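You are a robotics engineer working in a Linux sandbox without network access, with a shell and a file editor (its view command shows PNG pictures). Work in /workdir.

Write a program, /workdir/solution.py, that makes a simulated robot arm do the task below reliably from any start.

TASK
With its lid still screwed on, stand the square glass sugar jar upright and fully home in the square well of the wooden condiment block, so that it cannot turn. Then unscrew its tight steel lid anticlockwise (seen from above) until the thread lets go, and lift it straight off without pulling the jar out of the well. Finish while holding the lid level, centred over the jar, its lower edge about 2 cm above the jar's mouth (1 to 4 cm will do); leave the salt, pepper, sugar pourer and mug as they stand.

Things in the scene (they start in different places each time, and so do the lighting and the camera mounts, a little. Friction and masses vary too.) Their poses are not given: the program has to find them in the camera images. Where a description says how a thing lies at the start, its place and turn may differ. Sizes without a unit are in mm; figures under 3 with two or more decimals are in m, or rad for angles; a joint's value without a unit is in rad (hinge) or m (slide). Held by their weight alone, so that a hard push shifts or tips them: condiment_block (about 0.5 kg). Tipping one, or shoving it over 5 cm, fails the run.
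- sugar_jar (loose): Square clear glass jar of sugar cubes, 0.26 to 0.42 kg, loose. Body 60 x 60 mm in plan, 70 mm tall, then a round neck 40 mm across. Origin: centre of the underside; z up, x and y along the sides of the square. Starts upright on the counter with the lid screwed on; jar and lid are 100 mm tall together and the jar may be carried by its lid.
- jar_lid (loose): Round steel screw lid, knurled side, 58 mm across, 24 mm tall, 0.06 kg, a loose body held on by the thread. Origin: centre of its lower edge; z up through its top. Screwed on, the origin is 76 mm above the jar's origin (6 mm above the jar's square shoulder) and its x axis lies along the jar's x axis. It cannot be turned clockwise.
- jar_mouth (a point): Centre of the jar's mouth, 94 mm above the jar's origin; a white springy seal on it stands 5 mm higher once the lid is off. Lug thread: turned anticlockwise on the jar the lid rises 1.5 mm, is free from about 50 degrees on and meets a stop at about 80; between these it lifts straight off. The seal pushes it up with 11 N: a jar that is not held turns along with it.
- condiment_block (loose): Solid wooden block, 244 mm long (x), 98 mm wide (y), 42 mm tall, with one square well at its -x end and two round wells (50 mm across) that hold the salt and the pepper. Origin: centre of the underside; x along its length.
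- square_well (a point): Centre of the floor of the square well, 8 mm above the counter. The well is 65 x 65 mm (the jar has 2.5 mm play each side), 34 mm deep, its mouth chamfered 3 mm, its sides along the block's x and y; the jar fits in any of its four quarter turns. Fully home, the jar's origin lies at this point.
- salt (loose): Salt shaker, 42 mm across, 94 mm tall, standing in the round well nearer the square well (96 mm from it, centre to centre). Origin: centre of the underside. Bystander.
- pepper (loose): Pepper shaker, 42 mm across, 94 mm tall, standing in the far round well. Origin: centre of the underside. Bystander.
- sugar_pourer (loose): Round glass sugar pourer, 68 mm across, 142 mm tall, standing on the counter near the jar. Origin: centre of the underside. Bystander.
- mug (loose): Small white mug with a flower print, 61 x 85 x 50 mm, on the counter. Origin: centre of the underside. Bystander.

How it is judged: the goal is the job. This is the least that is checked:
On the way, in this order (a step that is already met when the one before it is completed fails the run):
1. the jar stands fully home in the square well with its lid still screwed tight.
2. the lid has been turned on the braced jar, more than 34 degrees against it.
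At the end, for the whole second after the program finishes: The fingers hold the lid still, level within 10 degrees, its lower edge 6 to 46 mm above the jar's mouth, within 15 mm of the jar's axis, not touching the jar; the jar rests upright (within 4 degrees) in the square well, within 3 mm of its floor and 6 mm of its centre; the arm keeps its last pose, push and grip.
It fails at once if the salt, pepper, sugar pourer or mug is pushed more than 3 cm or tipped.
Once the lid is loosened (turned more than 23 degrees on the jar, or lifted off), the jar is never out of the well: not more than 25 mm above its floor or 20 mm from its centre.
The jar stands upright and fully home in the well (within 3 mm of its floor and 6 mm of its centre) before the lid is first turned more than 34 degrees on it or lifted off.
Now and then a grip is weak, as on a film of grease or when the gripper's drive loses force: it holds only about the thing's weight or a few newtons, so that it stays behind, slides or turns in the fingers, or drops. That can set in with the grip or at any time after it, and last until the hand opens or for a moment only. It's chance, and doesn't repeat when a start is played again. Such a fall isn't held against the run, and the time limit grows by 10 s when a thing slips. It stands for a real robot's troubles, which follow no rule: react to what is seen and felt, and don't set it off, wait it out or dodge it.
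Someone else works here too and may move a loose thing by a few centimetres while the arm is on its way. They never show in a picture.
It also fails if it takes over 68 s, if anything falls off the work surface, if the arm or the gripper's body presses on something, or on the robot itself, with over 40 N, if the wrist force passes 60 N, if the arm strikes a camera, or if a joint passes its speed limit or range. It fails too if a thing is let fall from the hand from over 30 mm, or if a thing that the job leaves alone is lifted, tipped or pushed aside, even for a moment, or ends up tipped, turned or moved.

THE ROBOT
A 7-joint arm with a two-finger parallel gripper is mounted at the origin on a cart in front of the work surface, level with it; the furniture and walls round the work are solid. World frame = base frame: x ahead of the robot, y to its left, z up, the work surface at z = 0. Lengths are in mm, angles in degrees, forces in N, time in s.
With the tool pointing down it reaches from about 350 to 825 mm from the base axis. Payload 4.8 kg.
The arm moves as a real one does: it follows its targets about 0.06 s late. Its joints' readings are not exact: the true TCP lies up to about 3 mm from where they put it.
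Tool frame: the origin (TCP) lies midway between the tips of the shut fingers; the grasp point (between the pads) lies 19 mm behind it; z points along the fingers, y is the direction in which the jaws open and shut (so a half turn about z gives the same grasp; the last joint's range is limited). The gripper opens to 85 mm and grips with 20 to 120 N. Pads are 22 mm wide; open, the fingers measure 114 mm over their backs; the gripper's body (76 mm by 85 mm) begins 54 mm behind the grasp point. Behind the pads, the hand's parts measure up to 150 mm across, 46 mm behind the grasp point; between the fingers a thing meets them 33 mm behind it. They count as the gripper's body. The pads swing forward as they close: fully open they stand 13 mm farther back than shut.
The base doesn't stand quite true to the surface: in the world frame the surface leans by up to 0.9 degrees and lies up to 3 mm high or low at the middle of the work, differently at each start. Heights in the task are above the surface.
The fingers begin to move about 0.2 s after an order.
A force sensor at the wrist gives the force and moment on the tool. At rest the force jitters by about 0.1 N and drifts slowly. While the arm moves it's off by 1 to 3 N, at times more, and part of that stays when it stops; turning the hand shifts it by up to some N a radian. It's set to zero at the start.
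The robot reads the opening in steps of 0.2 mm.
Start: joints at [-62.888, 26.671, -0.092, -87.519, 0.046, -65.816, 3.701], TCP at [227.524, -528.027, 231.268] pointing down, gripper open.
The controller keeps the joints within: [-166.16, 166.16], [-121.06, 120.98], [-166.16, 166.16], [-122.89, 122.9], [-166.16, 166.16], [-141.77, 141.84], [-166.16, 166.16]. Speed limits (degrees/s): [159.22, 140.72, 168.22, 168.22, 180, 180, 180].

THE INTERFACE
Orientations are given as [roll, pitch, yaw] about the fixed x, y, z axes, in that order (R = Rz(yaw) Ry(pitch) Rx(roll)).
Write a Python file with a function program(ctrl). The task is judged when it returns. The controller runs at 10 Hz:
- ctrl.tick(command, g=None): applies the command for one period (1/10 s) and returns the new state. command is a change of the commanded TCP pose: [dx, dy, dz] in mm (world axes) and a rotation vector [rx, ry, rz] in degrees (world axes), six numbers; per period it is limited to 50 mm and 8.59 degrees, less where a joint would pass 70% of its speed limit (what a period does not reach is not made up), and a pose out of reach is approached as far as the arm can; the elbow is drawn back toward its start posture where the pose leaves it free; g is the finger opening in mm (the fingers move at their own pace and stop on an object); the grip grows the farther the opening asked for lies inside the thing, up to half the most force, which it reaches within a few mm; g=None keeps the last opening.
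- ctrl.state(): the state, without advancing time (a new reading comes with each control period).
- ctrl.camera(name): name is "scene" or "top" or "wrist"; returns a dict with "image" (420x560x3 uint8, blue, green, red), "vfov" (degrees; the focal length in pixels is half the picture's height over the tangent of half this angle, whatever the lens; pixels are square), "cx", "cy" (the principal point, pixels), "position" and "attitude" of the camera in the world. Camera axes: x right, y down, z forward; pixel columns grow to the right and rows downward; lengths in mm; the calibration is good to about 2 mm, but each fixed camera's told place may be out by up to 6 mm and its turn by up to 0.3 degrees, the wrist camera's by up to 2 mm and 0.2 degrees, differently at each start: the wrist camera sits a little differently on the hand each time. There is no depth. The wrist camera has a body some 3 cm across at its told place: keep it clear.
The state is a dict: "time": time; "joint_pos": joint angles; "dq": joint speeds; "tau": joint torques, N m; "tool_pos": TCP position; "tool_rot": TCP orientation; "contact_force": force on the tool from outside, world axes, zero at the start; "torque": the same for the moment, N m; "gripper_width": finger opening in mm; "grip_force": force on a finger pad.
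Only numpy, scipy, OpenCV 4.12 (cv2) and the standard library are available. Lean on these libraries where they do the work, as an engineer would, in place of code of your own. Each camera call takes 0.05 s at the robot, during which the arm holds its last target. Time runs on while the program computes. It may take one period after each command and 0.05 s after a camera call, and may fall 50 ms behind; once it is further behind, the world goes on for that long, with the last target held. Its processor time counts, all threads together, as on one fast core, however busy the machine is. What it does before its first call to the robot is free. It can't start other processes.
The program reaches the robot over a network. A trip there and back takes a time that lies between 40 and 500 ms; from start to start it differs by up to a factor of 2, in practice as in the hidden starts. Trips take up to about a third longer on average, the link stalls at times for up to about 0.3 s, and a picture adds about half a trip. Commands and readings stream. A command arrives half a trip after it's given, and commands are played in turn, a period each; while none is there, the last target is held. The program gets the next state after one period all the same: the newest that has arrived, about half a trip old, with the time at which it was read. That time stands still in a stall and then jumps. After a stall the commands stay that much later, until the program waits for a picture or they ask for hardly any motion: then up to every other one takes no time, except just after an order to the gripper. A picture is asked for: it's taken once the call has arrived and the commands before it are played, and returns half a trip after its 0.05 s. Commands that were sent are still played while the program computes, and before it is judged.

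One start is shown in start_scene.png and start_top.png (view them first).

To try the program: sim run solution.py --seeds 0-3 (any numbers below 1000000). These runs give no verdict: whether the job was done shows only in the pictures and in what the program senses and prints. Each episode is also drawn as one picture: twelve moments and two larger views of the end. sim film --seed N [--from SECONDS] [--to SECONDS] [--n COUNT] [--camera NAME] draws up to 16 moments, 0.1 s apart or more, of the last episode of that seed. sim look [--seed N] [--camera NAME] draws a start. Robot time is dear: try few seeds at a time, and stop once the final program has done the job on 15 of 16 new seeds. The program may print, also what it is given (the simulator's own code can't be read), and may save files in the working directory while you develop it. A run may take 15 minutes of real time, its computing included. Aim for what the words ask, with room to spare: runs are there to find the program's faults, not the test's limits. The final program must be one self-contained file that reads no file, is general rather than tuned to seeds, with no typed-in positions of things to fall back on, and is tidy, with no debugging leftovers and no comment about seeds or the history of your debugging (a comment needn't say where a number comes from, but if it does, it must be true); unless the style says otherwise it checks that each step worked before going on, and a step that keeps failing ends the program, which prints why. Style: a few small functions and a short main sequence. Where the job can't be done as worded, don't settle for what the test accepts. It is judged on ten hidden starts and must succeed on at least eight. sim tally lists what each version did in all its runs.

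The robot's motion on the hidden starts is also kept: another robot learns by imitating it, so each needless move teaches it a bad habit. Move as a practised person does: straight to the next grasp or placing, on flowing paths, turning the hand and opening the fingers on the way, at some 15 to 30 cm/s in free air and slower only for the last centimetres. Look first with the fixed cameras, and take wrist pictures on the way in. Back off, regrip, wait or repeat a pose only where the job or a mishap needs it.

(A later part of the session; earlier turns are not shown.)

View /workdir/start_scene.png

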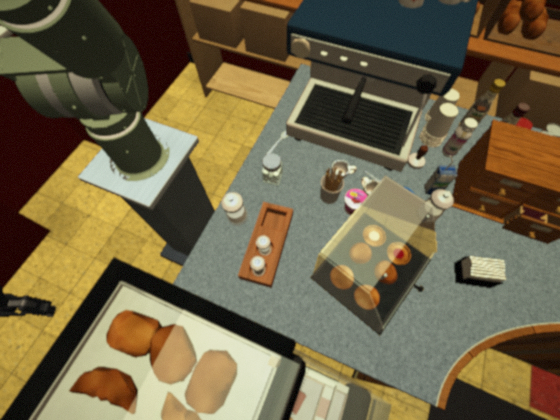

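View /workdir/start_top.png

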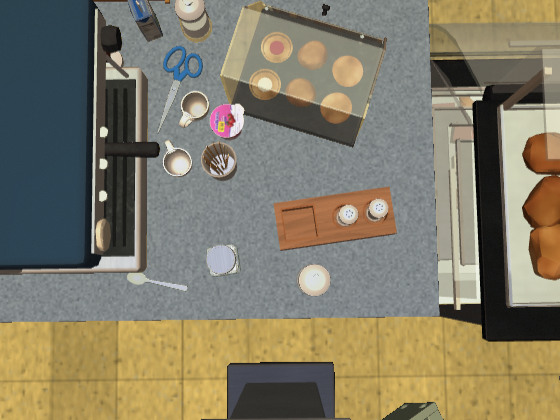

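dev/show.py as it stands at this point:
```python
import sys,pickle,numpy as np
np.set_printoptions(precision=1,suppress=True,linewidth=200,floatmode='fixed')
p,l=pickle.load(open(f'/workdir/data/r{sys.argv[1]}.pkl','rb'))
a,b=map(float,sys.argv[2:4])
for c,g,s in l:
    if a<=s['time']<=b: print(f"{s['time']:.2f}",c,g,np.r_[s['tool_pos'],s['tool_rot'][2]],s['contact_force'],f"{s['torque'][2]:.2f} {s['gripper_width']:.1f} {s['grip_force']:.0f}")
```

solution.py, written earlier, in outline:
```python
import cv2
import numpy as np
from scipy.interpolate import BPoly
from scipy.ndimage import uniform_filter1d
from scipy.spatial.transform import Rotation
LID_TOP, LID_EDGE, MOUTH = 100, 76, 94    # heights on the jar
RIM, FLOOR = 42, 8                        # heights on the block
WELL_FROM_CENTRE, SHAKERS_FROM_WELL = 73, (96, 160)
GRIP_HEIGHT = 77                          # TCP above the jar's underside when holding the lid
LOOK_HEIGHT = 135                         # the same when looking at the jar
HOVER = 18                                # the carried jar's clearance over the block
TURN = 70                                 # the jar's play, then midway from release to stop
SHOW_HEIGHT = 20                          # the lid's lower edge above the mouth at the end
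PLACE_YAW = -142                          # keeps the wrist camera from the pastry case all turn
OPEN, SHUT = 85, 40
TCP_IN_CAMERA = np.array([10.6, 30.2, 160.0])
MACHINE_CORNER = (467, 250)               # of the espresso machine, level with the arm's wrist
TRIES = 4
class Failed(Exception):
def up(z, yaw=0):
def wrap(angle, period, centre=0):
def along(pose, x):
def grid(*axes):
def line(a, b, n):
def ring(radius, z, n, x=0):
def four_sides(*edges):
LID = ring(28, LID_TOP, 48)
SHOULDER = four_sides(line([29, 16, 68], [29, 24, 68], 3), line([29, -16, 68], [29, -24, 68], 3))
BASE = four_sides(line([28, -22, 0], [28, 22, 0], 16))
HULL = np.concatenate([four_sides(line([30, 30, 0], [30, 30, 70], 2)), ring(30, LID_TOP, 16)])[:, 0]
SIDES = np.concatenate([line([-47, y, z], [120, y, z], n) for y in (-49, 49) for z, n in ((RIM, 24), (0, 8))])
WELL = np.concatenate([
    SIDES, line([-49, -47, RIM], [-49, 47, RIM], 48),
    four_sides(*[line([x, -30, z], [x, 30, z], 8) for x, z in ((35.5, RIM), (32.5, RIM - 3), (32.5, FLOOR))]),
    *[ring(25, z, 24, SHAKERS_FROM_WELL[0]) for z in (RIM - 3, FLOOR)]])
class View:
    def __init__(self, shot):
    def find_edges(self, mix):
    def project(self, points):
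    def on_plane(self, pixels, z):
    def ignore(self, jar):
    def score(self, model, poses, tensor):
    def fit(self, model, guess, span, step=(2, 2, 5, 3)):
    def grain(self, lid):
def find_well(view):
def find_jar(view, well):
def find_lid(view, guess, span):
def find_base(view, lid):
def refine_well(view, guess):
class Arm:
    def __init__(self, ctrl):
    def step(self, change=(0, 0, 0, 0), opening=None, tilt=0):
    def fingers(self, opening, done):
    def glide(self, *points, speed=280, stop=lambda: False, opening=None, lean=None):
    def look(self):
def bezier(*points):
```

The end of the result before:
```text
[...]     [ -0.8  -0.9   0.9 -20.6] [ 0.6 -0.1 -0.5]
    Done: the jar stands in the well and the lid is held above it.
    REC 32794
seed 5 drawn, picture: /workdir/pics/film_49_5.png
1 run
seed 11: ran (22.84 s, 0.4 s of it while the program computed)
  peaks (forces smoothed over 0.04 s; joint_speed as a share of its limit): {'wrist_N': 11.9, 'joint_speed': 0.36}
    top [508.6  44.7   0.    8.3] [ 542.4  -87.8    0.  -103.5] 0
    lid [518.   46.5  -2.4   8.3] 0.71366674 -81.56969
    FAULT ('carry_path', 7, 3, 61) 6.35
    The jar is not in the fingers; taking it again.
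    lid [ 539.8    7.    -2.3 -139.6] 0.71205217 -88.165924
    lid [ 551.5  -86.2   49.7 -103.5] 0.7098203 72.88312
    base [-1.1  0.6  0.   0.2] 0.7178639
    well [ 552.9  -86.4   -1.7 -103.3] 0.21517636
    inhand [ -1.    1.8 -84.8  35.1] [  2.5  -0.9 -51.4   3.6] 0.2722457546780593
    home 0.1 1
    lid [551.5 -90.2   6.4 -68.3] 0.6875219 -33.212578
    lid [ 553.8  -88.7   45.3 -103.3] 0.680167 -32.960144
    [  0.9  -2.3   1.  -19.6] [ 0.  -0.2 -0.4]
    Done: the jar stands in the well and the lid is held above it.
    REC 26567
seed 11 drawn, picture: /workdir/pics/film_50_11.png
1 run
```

```bash
cd /workdir; python3 dev/show.py 26567 8 14; echo; python3 dev/show.py 32794 8.6 15; sim film --seed 5 --from 9.5 --to 13.7 --n 8 --camera wrist; sim film --seed 11 --from 6.5 --to 13 --n 16 --camera wrist
```

View /workdir/pics/part_3_5.png

View /workdir/pics/part_4_11.png

```text
8.06 [ 547.9  -70.9  139.2 -139.6] 85 [ 548.9  -70.7  136.4 -139.7] [-2.0  1.6  0.2] -0.03 85.0 0
8.16 [ 547.4  -69.1  145.4 -139.6] 85 [ 548.7  -70.8  136.5 -139.6] [-1.5  1.8  0.1] -0.03 85.0 0
8.25 [ 545.9  -63.9  153.0 -139.6] 85 [ 547.6  -70.5  137.4 -139.6] [-2.1  1.7 -0.1] -0.03 85.0 0
8.36 [ 543.6  -56.3  159.0 -139.6] 85 [ 545.0  -70.2  141.0 -139.7] [-2.2  1.1 -0.5] -0.03 85.0 0
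8.46 [ 541.4  -48.8  161.8 -139.6] 85 [ 542.8  -68.2  147.9 -139.9] [-2.0  1.5 -0.4] -0.03 85.0 0
8.55 [ 540.1  -44.2  162.5 -139.6] 85 [ 542.8  -62.1  156.3 -139.8] [-1.7  0.8  0.1] -0.03 85.0 0
8.66 [ 539.6  -42.4  162.6 -139.6] 85 [ 544.8  -52.2  165.1 -139.6] [-1.5  2.1  1.2] -0.02 85.0 0
8.76 [ 539.5  -42.1  162.6 -139.6] 85 [ 545.3  -45.0  168.6 -139.5] [-2.0  2.2  0.6] -0.03 85.0 0
9.37 [ 539.5  -41.4  162.6 -139.4] 85 [ 539.4  -41.4  163.1 -139.5] [-2.0  1.8  0.4] -0.03 85.0 0
9.47 [ 539.5  -39.1  162.6 -138.8] 85 [ 539.4  -41.5  163.1 -139.5] [-1.9  1.9  0.3] -0.02 85.0 0
9.57 [ 539.6  -34.5  162.6 -137.6] 85 [ 539.4  -41.3  163.1 -139.5] [-2.0  1.6  0.3] -0.02 85.0 0
9.68 [ 539.6  -28.1  162.4 -135.9] 85 [ 539.3  -40.4  162.7 -139.1] [-1.4  2.0  0.4] -0.03 85.0 0
9.77 [ 539.6  -20.6  161.9 -134.0] 85 [ 538.3  -38.9  161.7 -138.4] [-1.7  1.5  0.3] -0.02 85.0 0
9.88 [ 539.7  -13.1  160.6 -132.0] 85 [ 537.3  -33.8  160.2 -136.8] [-2.5  1.3  0.5] -0.03 85.0 0
9.97 [ 539.8   -6.1  157.3 -130.1] 85 [ 538.1  -25.5  159.8 -134.8] [-1.5  1.9  0.2] -0.03 85.0 0
10.07 [ 539.8   -0.4  151.1 -128.6] 85 [ 538.9  -17.3  160.2 -132.9] [-1.3  1.3  0.9] -0.03 85.0 0
10.18 [ 539.8    3.5  142.3 -127.6] 85 [ 540.1   -8.6  159.7 -130.8] [-1.7  1.5  1.0] -0.02 85.0 0
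10.28 [ 539.8    5.5  131.9 -127.1] 85 [ 541.2   -2.0  157.2 -129.1] [-1.0  0.9  0.7] -0.02 85.0 0
10.38 [ 539.8    6.4  121.0 -126.9] 85 [ 542.2    2.6  151.5 -127.9] [-2.2  1.9  0.2] -0.02 85.0 0
10.47 [ 539.8    6.8  110.0 -126.8] 85 [ 541.8    5.0  140.7 -127.2] [-1.5  2.3  0.3] -0.02 85.0 0
10.57 [ 539.8    7.0   99.1 -126.7] 85 [ 540.4    5.9  126.7 -126.9] [-1.5  1.3 -0.5] -0.02 85.0 0
10.68 [ 539.8    7.0   89.0 -126.7] 85 [ 539.3    6.3  112.9 -126.7] [-1.8  2.0  0.8] -0.02 85.0 0
10.78 [ 539.8    7.0   81.2 -126.7] 85 [ 539.1    6.8  101.1 -126.6] [-2.6  1.1 -0.6] -0.03 85.0 0
10.88 [ 539.8    7.0   76.8 -126.7] 85 [ 539.5    7.2   91.2 -126.5] [-2.2  1.5  0.1] -0.03 85.0 0
10.97 [ 539.8    7.0   75.1 -126.7] 40 [ 539.8    7.3   83.1 -126.4] [-1.1  1.7 -0.4] -0.02 85.0 0
11.07 [ 539.8    7.0   74.7 -126.7] 40 [ 539.5    6.4   77.6 -126.4] [-1.9  0.9  0.3] -0.02 85.0 0
11.17 [ 539.8    7.0   74.7 -126.7] 40 [ 539.4    6.3   75.1 -126.6] [-2.1  1.7 -0.2] -0.01 85.0 0
11.28 [ 539.8    7.0   74.7 -126.7] 40 [ 539.6    6.4   74.9 -126.6] [-1.7  1.2 -0.1] -0.02 83.5 0
11.38 [ 539.8    7.0   74.7 -126.7] 40 [ 539.5    6.5   74.9 -126.7] [-1.7  1.4  0.3] -0.01 70.4 0
11.47 [ 539.8    7.0   74.7 -126.7] 40 [ 539.3    6.5   75.0 -126.7] [-4.3  3.1 11.0] -0.03 56.2 18
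11.57 [ 539.8    7.0   74.7 -126.7] 40 [ 539.3    6.5   75.1 -126.7] [ 0.8  2.1 10.3] -0.01 55.1 66
11.67 [ 539.8    7.0   75.7 -126.7] 40 [ 539.1    6.5   75.2 -126.7] [ 0.7  2.1 10.3] -0.03 55.1 66
11.78 [ 539.8    7.0   78.9 -126.7] 40 [ 539.0    6.4   75.2 -126.7] [ 0.9  1.9 10.7] -0.02 55.1 66
11.88 [ 539.8    7.0   85.8 -126.7] 40 [ 538.8    6.4   75.2 -126.7] [ 0.8  1.8 10.6] -0.02 55.1 66
11.97 [ 539.9    6.7   96.6 -126.8] 40 [ 538.8    6.3   75.4 -126.7] [ 0.7  2.4 10.4] -0.00 55.1 66
12.07 [ 540.1    4.7  110.6 -127.1] 40 [ 535.5    6.2   77.1 -126.7] [-2.1  1.8 -4.1] -0.02 55.1 65
12.18 [ 540.9   -1.5  123.9 -128.1] 40 [ 532.9    5.8   85.8 -126.7] [-2.8  2.2 -4.4] -0.03 55.1 65
12.28 [ 542.3  -12.4  132.8 -129.9] 40 [ 536.2    5.3  101.8 -126.9] [-2.1  1.2 -3.3] -0.02 55.1 65
12.38 [ 544.2  -26.6  136.1 -132.2] 40 [ 540.5    3.6  120.4 -127.2] [-2.0  1.8 -2.7] -0.03 55.1 65
12.47 [ 546.1  -41.5  136.5 -134.7] 40 [ 543.9   -4.0  135.1 -128.7] [-1.9  2.1 -2.3] -0.02 55.1 65
12.57 [ 547.9  -55.5  136.1 -137.0] 40 [ 546.4  -18.8  142.0 -131.0] [-1.2  1.3 -1.6] -0.03 56.1 22
12.68 [ 549.4  -67.6  135.6 -139.0] 40 [ 547.8  -36.2  142.7 -133.7] [-2.2  1.3 -3.7] -0.02 54.4 69
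12.77 [ 550.6  -76.6  135.1 -140.5] 40 [ 548.0  -51.0  139.7 -136.1] [-1.5  1.4 -3.7] -0.02 54.4 69
12.88 [ 551.3  -82.4  134.8 -141.4] 40 [ 548.3  -65.4  135.3 -138.4] [-1.7  2.3 -3.2] -0.03 54.4 69
12.97 [ 551.6  -85.1  134.6 -141.9] 40 [ 549.2  -75.5  133.2 -140.1] [-1.7  1.6 -3.7] -0.02 54.4 69
13.07 [ 551.8  -86.0  134.6 -142.0] 40 [ 550.3  -81.7  133.3 -141.1] [-2.6  1.4 -3.2] -0.03 54.4 69
13.18 [ 551.8  -86.0  134.6 -142.0] 40 [ 551.4  -85.5  134.3 -141.8] [-1.8  1.8 -2.8] -0.04 54.4 69
13.69 [ 552.8  -87.1  133.0 -140.2] 40 [ 551.8  -86.0  134.2 -142.1] [-2.1  1.8 -3.5] -0.04 54.4 69
13.80 [ 553.4  -87.6  131.3 -139.3] 40 [ 552.0  -85.8  134.6 -142.1] [-2.2  2.1 -3.5] -0.03 54.4 69
13.89 [ 553.7  -87.9  129.7 -138.8] 40 [ 552.6  -85.9  134.6 -141.1] [-1.4  2.3 -3.4] -0.03 54.4 69
14.00 [ 553.8  -88.1  128.3 -138.6] 40 [ 553.6  -87.0  134.0 -139.7] [-1.6  2.0 -3.1] -0.04 54.4 69

8.74 [ 577.5  -32.4  134.2 -144.2] 40 [ 577.2  -32.5  135.9 -142.0] [ 4.3 -1.2 -3.3] 0.01 56.2 64
8.84 [ 577.4  -32.7  131.2 -145.3] 40 [ 577.2  -32.5  135.9 -142.8] [ 4.4 -1.2 -3.1] -0.01 56.2 64
8.94 [ 577.4  -32.9  128.6 -145.8] 40 [ 576.9  -33.8  136.0 -144.4] [ 3.6 -0.9 -2.5] -0.00 56.2 64
9.04 [ 577.4  -32.9  126.3 -146.1] 40 [ 578.7  -35.6  134.6 -145.3] [ 4.1 -1.4 -2.9] 0.01 56.2 64
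9.14 [ 577.4  -33.0  126.3 -146.2] 40 [ 579.9  -35.0  131.5 -145.9] [ 4.2 -1.4 -2.7] -0.00 56.2 64
9.24 [ 577.4  -33.0  124.4 -146.3] 40 [ 580.3  -35.1  128.8 -146.2] [ 4.2 -1.6 -3.1] 0.01 56.2 64
9.34 [ 577.4  -33.0  122.8 -146.3] 40 [ 580.5  -35.2  127.9 -146.3] [ 4.8 -1.3 -2.7] 0.00 56.2 64
9.44 [ 577.4  -33.0  121.8 -146.3] 40 [ 579.7  -34.0  126.2 -146.3] [ 4.0 -1.5 -3.1] 0.01 56.2 64
9.54 [ 577.4  -33.0  120.5 -146.3] 40 [ 578.4  -31.7  124.1 -146.3] [ 4.1 -1.8 -3.7] -0.01 56.2 64
9.64 [ 577.4  -33.0  119.2 -146.3] 40 [ 578.0  -30.2  122.5 -146.2] [ 4.4 -1.4 -3.0] 0.01 56.2 64
9.74 [ 577.4  -33.0  117.9 -146.3] 40 [ 578.0  -30.3  121.0 -146.3] [ 4.8 -1.7 -3.3] 0.01 56.2 64
9.84 [ 577.4  -33.0  116.6 -146.3] 40 [ 577.8  -31.9  119.6 -146.4] [ 2.7 -2.8  7.4] 0.02 56.2 65
9.94 [ 577.2  -33.3  119.7 -146.3] 40 [ 577.9  -33.1  118.6 -146.4] [ 2.8 -4.1  9.9] 0.03 56.2 65
10.04 [ 576.9  -33.8  119.5 -146.3] 40 [ 577.9  -33.4  118.0 -146.4] [ 3.0 -4.5 11.0] 0.03 56.2 65
10.14 [ 576.7  -34.3  119.2 -146.3] 40 [ 578.1  -33.9  118.0 -146.4] [ 2.7 -4.4 10.6] 0.05 56.2 66
10.24 [ 576.5  -34.8  119.1 -146.3] 40 [ 578.1  -34.3  117.8 -146.4] [ 2.4 -4.4 10.4] 0.05 56.2 65
10.34 [ 576.2  -35.3  118.8 -146.3] 40 [ 577.3  -35.0  117.3 -146.4] [ 4.5 -5.8 16.6] -0.00 56.2 66
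10.44 [ 576.2  -35.8  120.3 -146.3] 40 [ 576.8  -35.8  116.9 -146.4] [ 5.3 -5.7 19.0] -0.01 56.2 66
10.54 [ 576.3  -36.3  119.9 -146.3] 40 [ 576.6  -36.3  116.8 -146.4] [ 5.6 -4.5 16.8] -0.00 56.2 66
10.63 [ 576.5  -36.8  119.8 -146.3] 40 [ 576.9  -36.1  117.1 -146.4] [ 5.3 -1.7  7.7] -0.01 56.2 65
10.73 [ 576.6  -37.0  117.3 -146.3] 40 [ 577.1  -36.1  117.1 -146.4] [ 5.0 -2.1  9.0] -0.01 56.2 65
10.84 [ 576.7  -37.1  117.7 -146.3] 40 [ 577.1  -36.5  116.9 -146.4] [ 5.0 -2.1 11.0] -0.02 56.2 66
10.93 [ 576.8  -37.3  118.1 -146.3] 40 [ 576.8  -37.1  116.5 -146.4] [ 4.4 -3.9 18.1] -0.00 56.2 66
11.04 [ 576.8  -37.8  119.5 -146.3] 40 [ 576.9  -37.4  116.4 -146.4] [ 4.2 -3.3 18.4] -0.00 56.2 66
11.14 [ 576.8  -37.8  120.1 -146.2] 40 [ 577.0  -37.7  116.3 -146.4] [ 3.7 -2.9 18.4] 0.02 56.2 66
11.24 [ 576.8  -37.7  122.3 -145.6] 40 [ 577.2  -37.8  116.4 -146.4] [ 3.6 -0.8 12.0] 0.01 56.2 66
11.34 [ 576.9  -37.2  126.7 -144.5] 40 [ 577.8  -37.1  117.1 -146.3] [ 3.8 -0.6  3.3] 0.01 56.2 65
11.44 [ 577.0  -35.8  131.6 -143.3] 40 [ 577.4  -37.2  119.0 -145.4] [ 4.5 -1.1 -3.9] -0.01 56.2 66
11.54 [ 577.1  -33.9  135.2 -142.4] 40 [ 576.1  -36.8  124.3 -144.1] [ 4.1 -2.2 -3.5] 0.00 56.2 66
11.64 [ 577.3  -32.4  136.6 -142.0] 40 [ 576.5  -35.4  131.7 -143.0] [ 4.3 -1.4 -2.4] -0.02 56.2 66
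11.74 [ 577.3  -31.8  136.8 -142.0] 40 [ 577.4  -33.8  137.6 -142.3] [ 4.0 -1.7 -3.5] -0.02 56.2 66
12.16 [ 577.1  -32.8  134.2 -143.8] 40 [ 577.7  -33.1  139.2 -142.1] [ 3.9 -1.6 -3.1] -0.02 56.2 66
12.26 [ 577.0  -33.2  131.1 -144.7] 40 [ 577.3  -33.1  137.9 -142.7] [ 4.4 -1.2 -2.7] -0.01 56.2 66
12.36 [ 576.9  -33.5  128.4 -145.2] 40 [ 575.7  -34.1  134.6 -143.9] [ 3.4 -1.0 -3.1] 0.00 56.2 66
12.46 [ 576.9  -33.6  126.0 -145.4] 40 [ 576.6  -35.6  130.8 -144.7] [ 4.4 -1.7 -3.6] 0.00 56.2 66
12.56 [ 576.9  -33.6  124.0 -145.5] 40 [ 577.6  -35.0  127.8 -145.1] [ 3.6 -1.5 -3.8] -0.01 56.2 66
12.66 [ 576.9  -33.7  122.4 -145.6] 40 [ 578.2  -34.4  125.8 -145.3] [ 4.5 -1.9 -3.1] -0.01 56.2 66
12.76 [ 576.9  -33.7  121.1 -145.6] 40 [ 577.5  -34.3  124.2 -145.5] [ 4.2 -1.4 -3.3] 0.00 56.2 66
12.86 [ 576.9  -33.7  119.8 -145.6] 40 [ 577.2  -34.3  123.0 -145.5] [ 4.0 -1.5 -3.2] 0.02 56.2 66
12.96 [ 576.9  -33.7  118.5 -145.6] 40 [ 577.3  -34.2  121.9 -145.6] [ 4.3 -1.9 -3.3] -0.00 56.2 66
13.06 [ 576.9  -33.7  117.2 -145.6] 40 [ 577.2  -34.3  120.5 -145.6] [ 4.2 -1.5 -3.2] 0.00 56.2 66
13.16 [ 576.9  -33.7  115.9 -145.6] 40 [ 577.0  -34.3  118.9 -145.6] [ 3.9 -1.4 -3.8] 0.00 56.2 66
13.26 [ 576.9  -33.7  114.5 -145.6] 40 [ 576.8  -34.3  117.4 -145.6] [ 3.9 -1.5 -3.7] -0.01 56.2 66
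13.36 [ 576.9  -33.7  112.7 -145.6] 40 [ 576.7  -34.4  116.1 -145.7] [ 4.3 -1.6 -3.4] -0.01 56.2 66
13.46 [ 576.9  -33.7  110.5 -145.6] 40 [ 576.9  -33.9  114.7 -145.6] [ 4.2 -1.6 -3.1] -0.01 56.2 66
13.56 [ 576.9  -33.7  107.6 -145.6] 40 [ 577.1  -32.7  112.8 -145.6] [ 3.9 -1.6 -2.7] -0.00 56.2 66
13.66 [ 576.9  -33.7  104.1 -145.6] 40 [ 577.2  -32.4  110.3 -145.6] [ 4.2 -1.7 -3.2] -0.01 56.2 66
13.76 [ 576.9  -33.7  100.6 -145.6] 40 [ 577.2  -33.0  107.1 -145.6] [ 4.6 -2.0 -3.1] 0.01 56.2 66
13.86 [ 576.9  -33.7   97.1 -145.6] 40 [ 576.9  -33.4  103.3 -145.7] [ 4.1 -1.9 -3.1] -0.01 56.2 66
13.96 [ 576.9  -33.7   93.9 -145.6] 40 [ 576.8  -33.5   99.4 -145.7] [ 4.3 -1.5 -2.9] 0.00 56.2 66
14.05 [ 576.9  -33.7   91.5 -145.6] 40 [ 576.7  -33.5   96.1 -145.7] [ 4.3 -1.9 -3.7] -0.01 56.2 66
14.16 [ 576.9  -33.7   89.8 -145.6] 40 [ 576.6  -33.5   92.9 -145.7] [ 3.7 -1.6 -3.3] -0.00 56.2 66
14.26 [ 576.9  -33.7   88.5 -145.6] 40 [ 576.6  -33.4   90.8 -145.7] [ 4.4 -1.5 -3.7] -0.00 56.2 66
14.36 [ 576.9  -33.7   87.6 -145.6] 40 [ 576.9  -33.9   89.6 -145.7] [ 4.2 -1.8 -3.4] -0.01 56.2 66
14.46 [ 576.9  -33.7   86.9 -145.6] 40 [ 577.0  -34.0   88.8 -145.6] [ 4.1 -1.6 -3.4] -0.01 56.2 66
14.56 [ 576.9  -33.7   86.3 -145.6] 40 [ 577.2  -34.0   88.2 -145.6] [ 4.1 -1.7 -3.1] -0.01 56.2 66
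14.66 [ 576.9  -33.7   85.7 -145.6] 40 [ 577.1  -34.1   87.5 -145.6] [ 4.1 -1.5 -3.2] 0.00 56.2 66
14.76 [ 576.9  -33.7   85.1 -145.6] 40 [ 577.1  -34.1   86.9 -145.6] [ 4.1 -1.7 -3.0] -0.01 56.2 66
14.86 [ 576.9  -33.7   84.5 -145.6] 40 [ 577.1  -34.2   86.3 -145.6] [ 3.6 -3.0  4.3] 0.00 56.2 67
14.96 [ 576.9  -33.7   88.3 -145.6] 40 [ 577.3  -34.5   86.0 -145.6] [ 2.0 -3.1 10.1] 0.02 56.2 67
picture: /workdir/pics/part_3_5.png
picture: /workdir/pics/part_4_11.png
```

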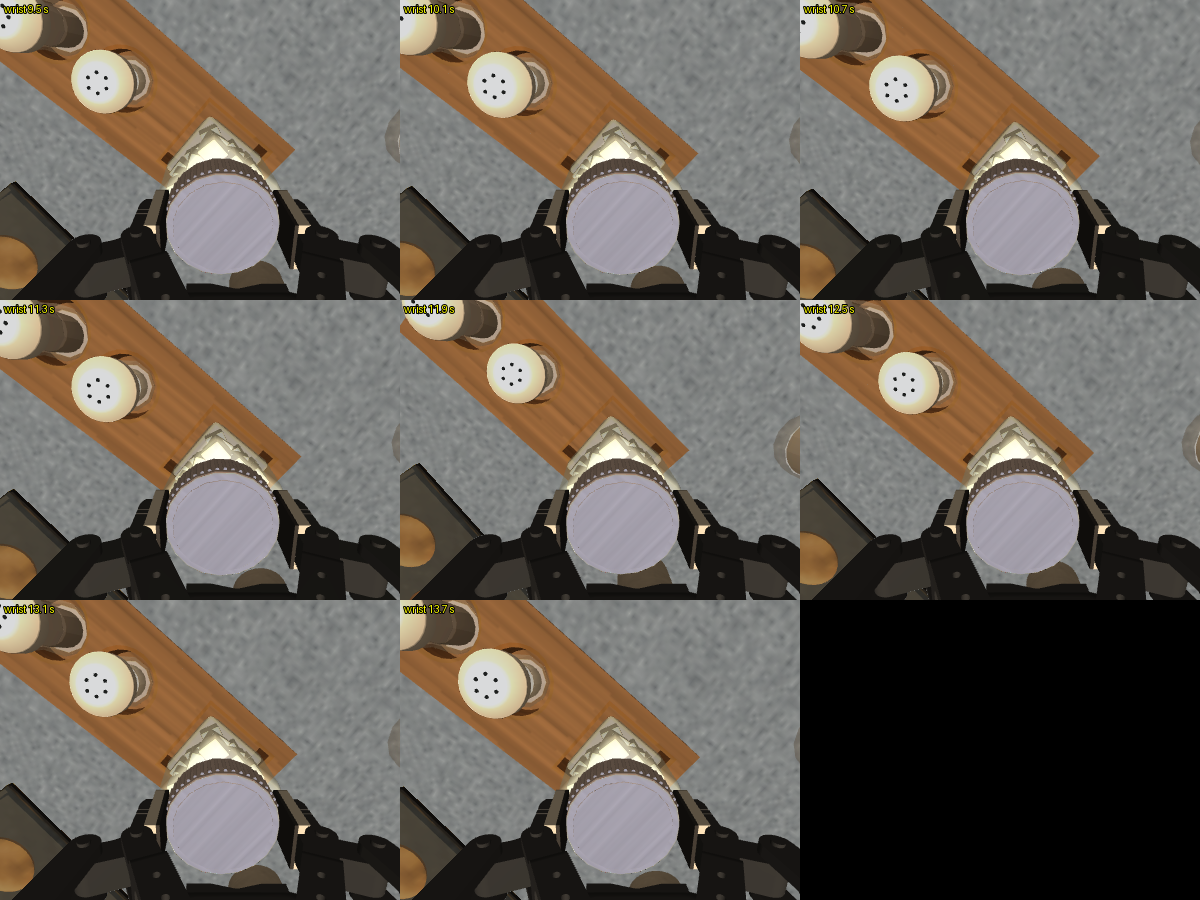

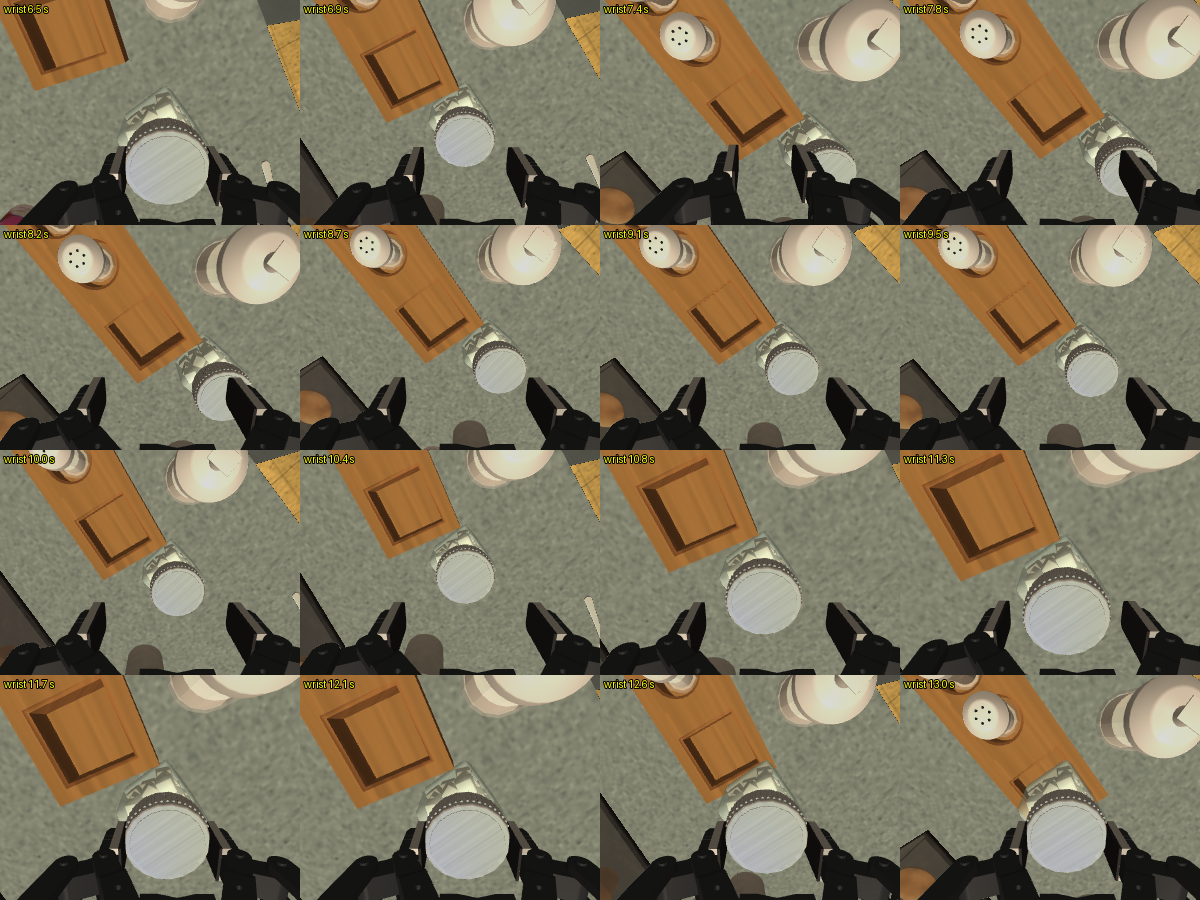

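```bash
cd /workdir; cat > dev/t11.py <<'E'
import sys,pickle,time,glob;sys.path.insert(0,'/workdir')
import solution as S
from solution import *
last=[]
S.print=lambda *a:last.append(a)
np.set_printoptions(precision=1,suppress=True,linewidth=200)
rng=np.random.default_rng(1)
for f in sorted(glob.glob('/workdir/data/r*.pkl')):
    p,l=pickle.load(open(f,'rb'));t=View(p[0]);w=find_well(t);j,o=find_jar(t,w)
    v=View(p[1]);q=find_lid(v,j,(20,20,5));w[:3]+=(q-j)[:3]
    v.find_edges(np.array([[-1.,0,1]]));v.ignore(q);r=[]
    for i in range(4):
        refine_well(v,w+np.r_[rng.uniform(-30,30,2),0,rng.uniform(-8,8)]*(i>0));r+=[(last[-1][1]-w),'%.2f'%last[-1][2]]
    print(f[-10:],j[1].round(),*r)
E
OMP_NUM_THREADS=1 python3 dev/t11.py
```

```text
r23874.pkl 149.0 [-46.9  14.    9.4  -7.4] 0.00 [-14.7  16.3   4.3 -27.5] 0.00 [-23.6  30.5  -5.7 -20.2] 0.00 [-61.7  49.3  -7.5 -19.6] 0.00
r24901.pkl -50.0 [1.8 0.1 0.4 0.4] 0.22 [1.7 0.1 0.4 0.4] 0.22 [1.7 0.1 0.5 0.4] 0.22 [1.8 0.1 0.4 0.4] 0.22
r26567.pkl 45.0 [ 1.3 -0.2 -0.3 -0.2] 0.36 [ 1.3 -0.2 -0.3 -0.1] 0.36 [ 1.3 -0.2 -0.3 -0.1] 0.36 [ 1.3 -0.2 -0.3 -0.1] 0.36
r32794.pkl -85.0 [ 1.2  2.7 -1.2  0. ] 0.26 [ 1.3  2.8 -1.3  0. ] 0.26 [ 1.3  2.7 -1.2  0. ] 0.26 [ 1.3  2.7 -1.2 -0.1] 0.26
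r37638.pkl 71.0 [ 0.8 -1.  -9.3 -0.3] 0.18 [ 0.8 -1.  -9.3 -0.3] 0.18 [ 0.8 -1.1 -9.3 -0.3] 0.18 [ 0.8 -1.1 -9.3 -0.4] 0.18
r39655.pkl -70.0 [ 0.8  1.1  0.2 -0.2] 0.38 [ 0.9  1.1  0.2 -0.2] 0.38 [ 0.8  1.1  0.2 -0.2] 0.38 [ 0.9  1.1  0.3 -0.2] 0.38
r39993.pkl 65.0 [ 1.9  0.4 -9.4 -0.3] 0.20 [ 1.5  0.3 -7.8 -0.3] 0.19 [ 1.9  0.4 -9.4 -0.3] 0.20 [ 1.5  0.3 -7.8 -0.3] 0.19
r43500.pkl -68.0 [ 2.8  1.  -3.4 -0.1] 0.20 [ 2.8  1.  -3.4 -0.2] 0.20 [ 2.8  1.  -3.4 -0.1] 0.20 [ 2.8  1.  -3.4 -0.1] 0.20
r48111.pkl 87.0 [ 2.6 -0.8 -6.7 -0.5] 0.12 [ 2.7 -0.8 -6.9 -0.4] 0.12 [ 2.7 -0.8 -6.9 -0.4] 0.12 [ 2.5 -0.7 -6.6 -0.4] 0.12
r55426.pkl -123.0 [ 2.2  1.  -2.  -0.4] 0.21 [ 2.2  1.  -2.1 -0.4] 0.21 [ 2.2  1.  -2.  -0.4] 0.21 [ 2.2  1.  -2.1 -0.4] 0.21
r57711.pkl -81.0 [0.9 0.9 1.9 0.1] 0.25 [ 0.8  0.9  1.9 -0. ] 0.25 [0.9 1.  1.8 0.1] 0.25 [ 0.9  0.9  1.9 -0. ] 0.25
r60834.pkl 113.0 [-31.6  35.7  -5.5 -25. ] 0.00 [-23.1  35.9  -7.8 -18.2] 0.00 [-15.7  46.4  -3.1 -28.5] 0.00 [-26.8  30.   -2.3 -26.6] 0.00
r70630.pkl -130.0 [ 3.2  1.5 -3.4 -0.3] 0.14 [ 3.   1.4 -3.2 -0.3] 0.14 [ 3.1  1.4 -3.3 -0.4] 0.14 [ 3.1  1.4 -3.2 -0.4] 0.14
r71231.pkl 119.0 [-25.   54.4  -9.5 -26.3] 0.00 [-11.5  44.   -9.5 -18.7] 0.00 [-17.8  65.8  -9.5 -26. ] 0.00 [-42.9  44.6  -9.5 -19.3] 0.00
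r74383.pkl 120.0 [-36.7  12.2  -9.2  11.9] 0.00 [ 41.6  60.2   0.4 -25.6] 0.00 [ 30.7  31.   -9.4 -22.2] 0.00 [ 46.6  69.1   2.  -11.9] 0.00
```

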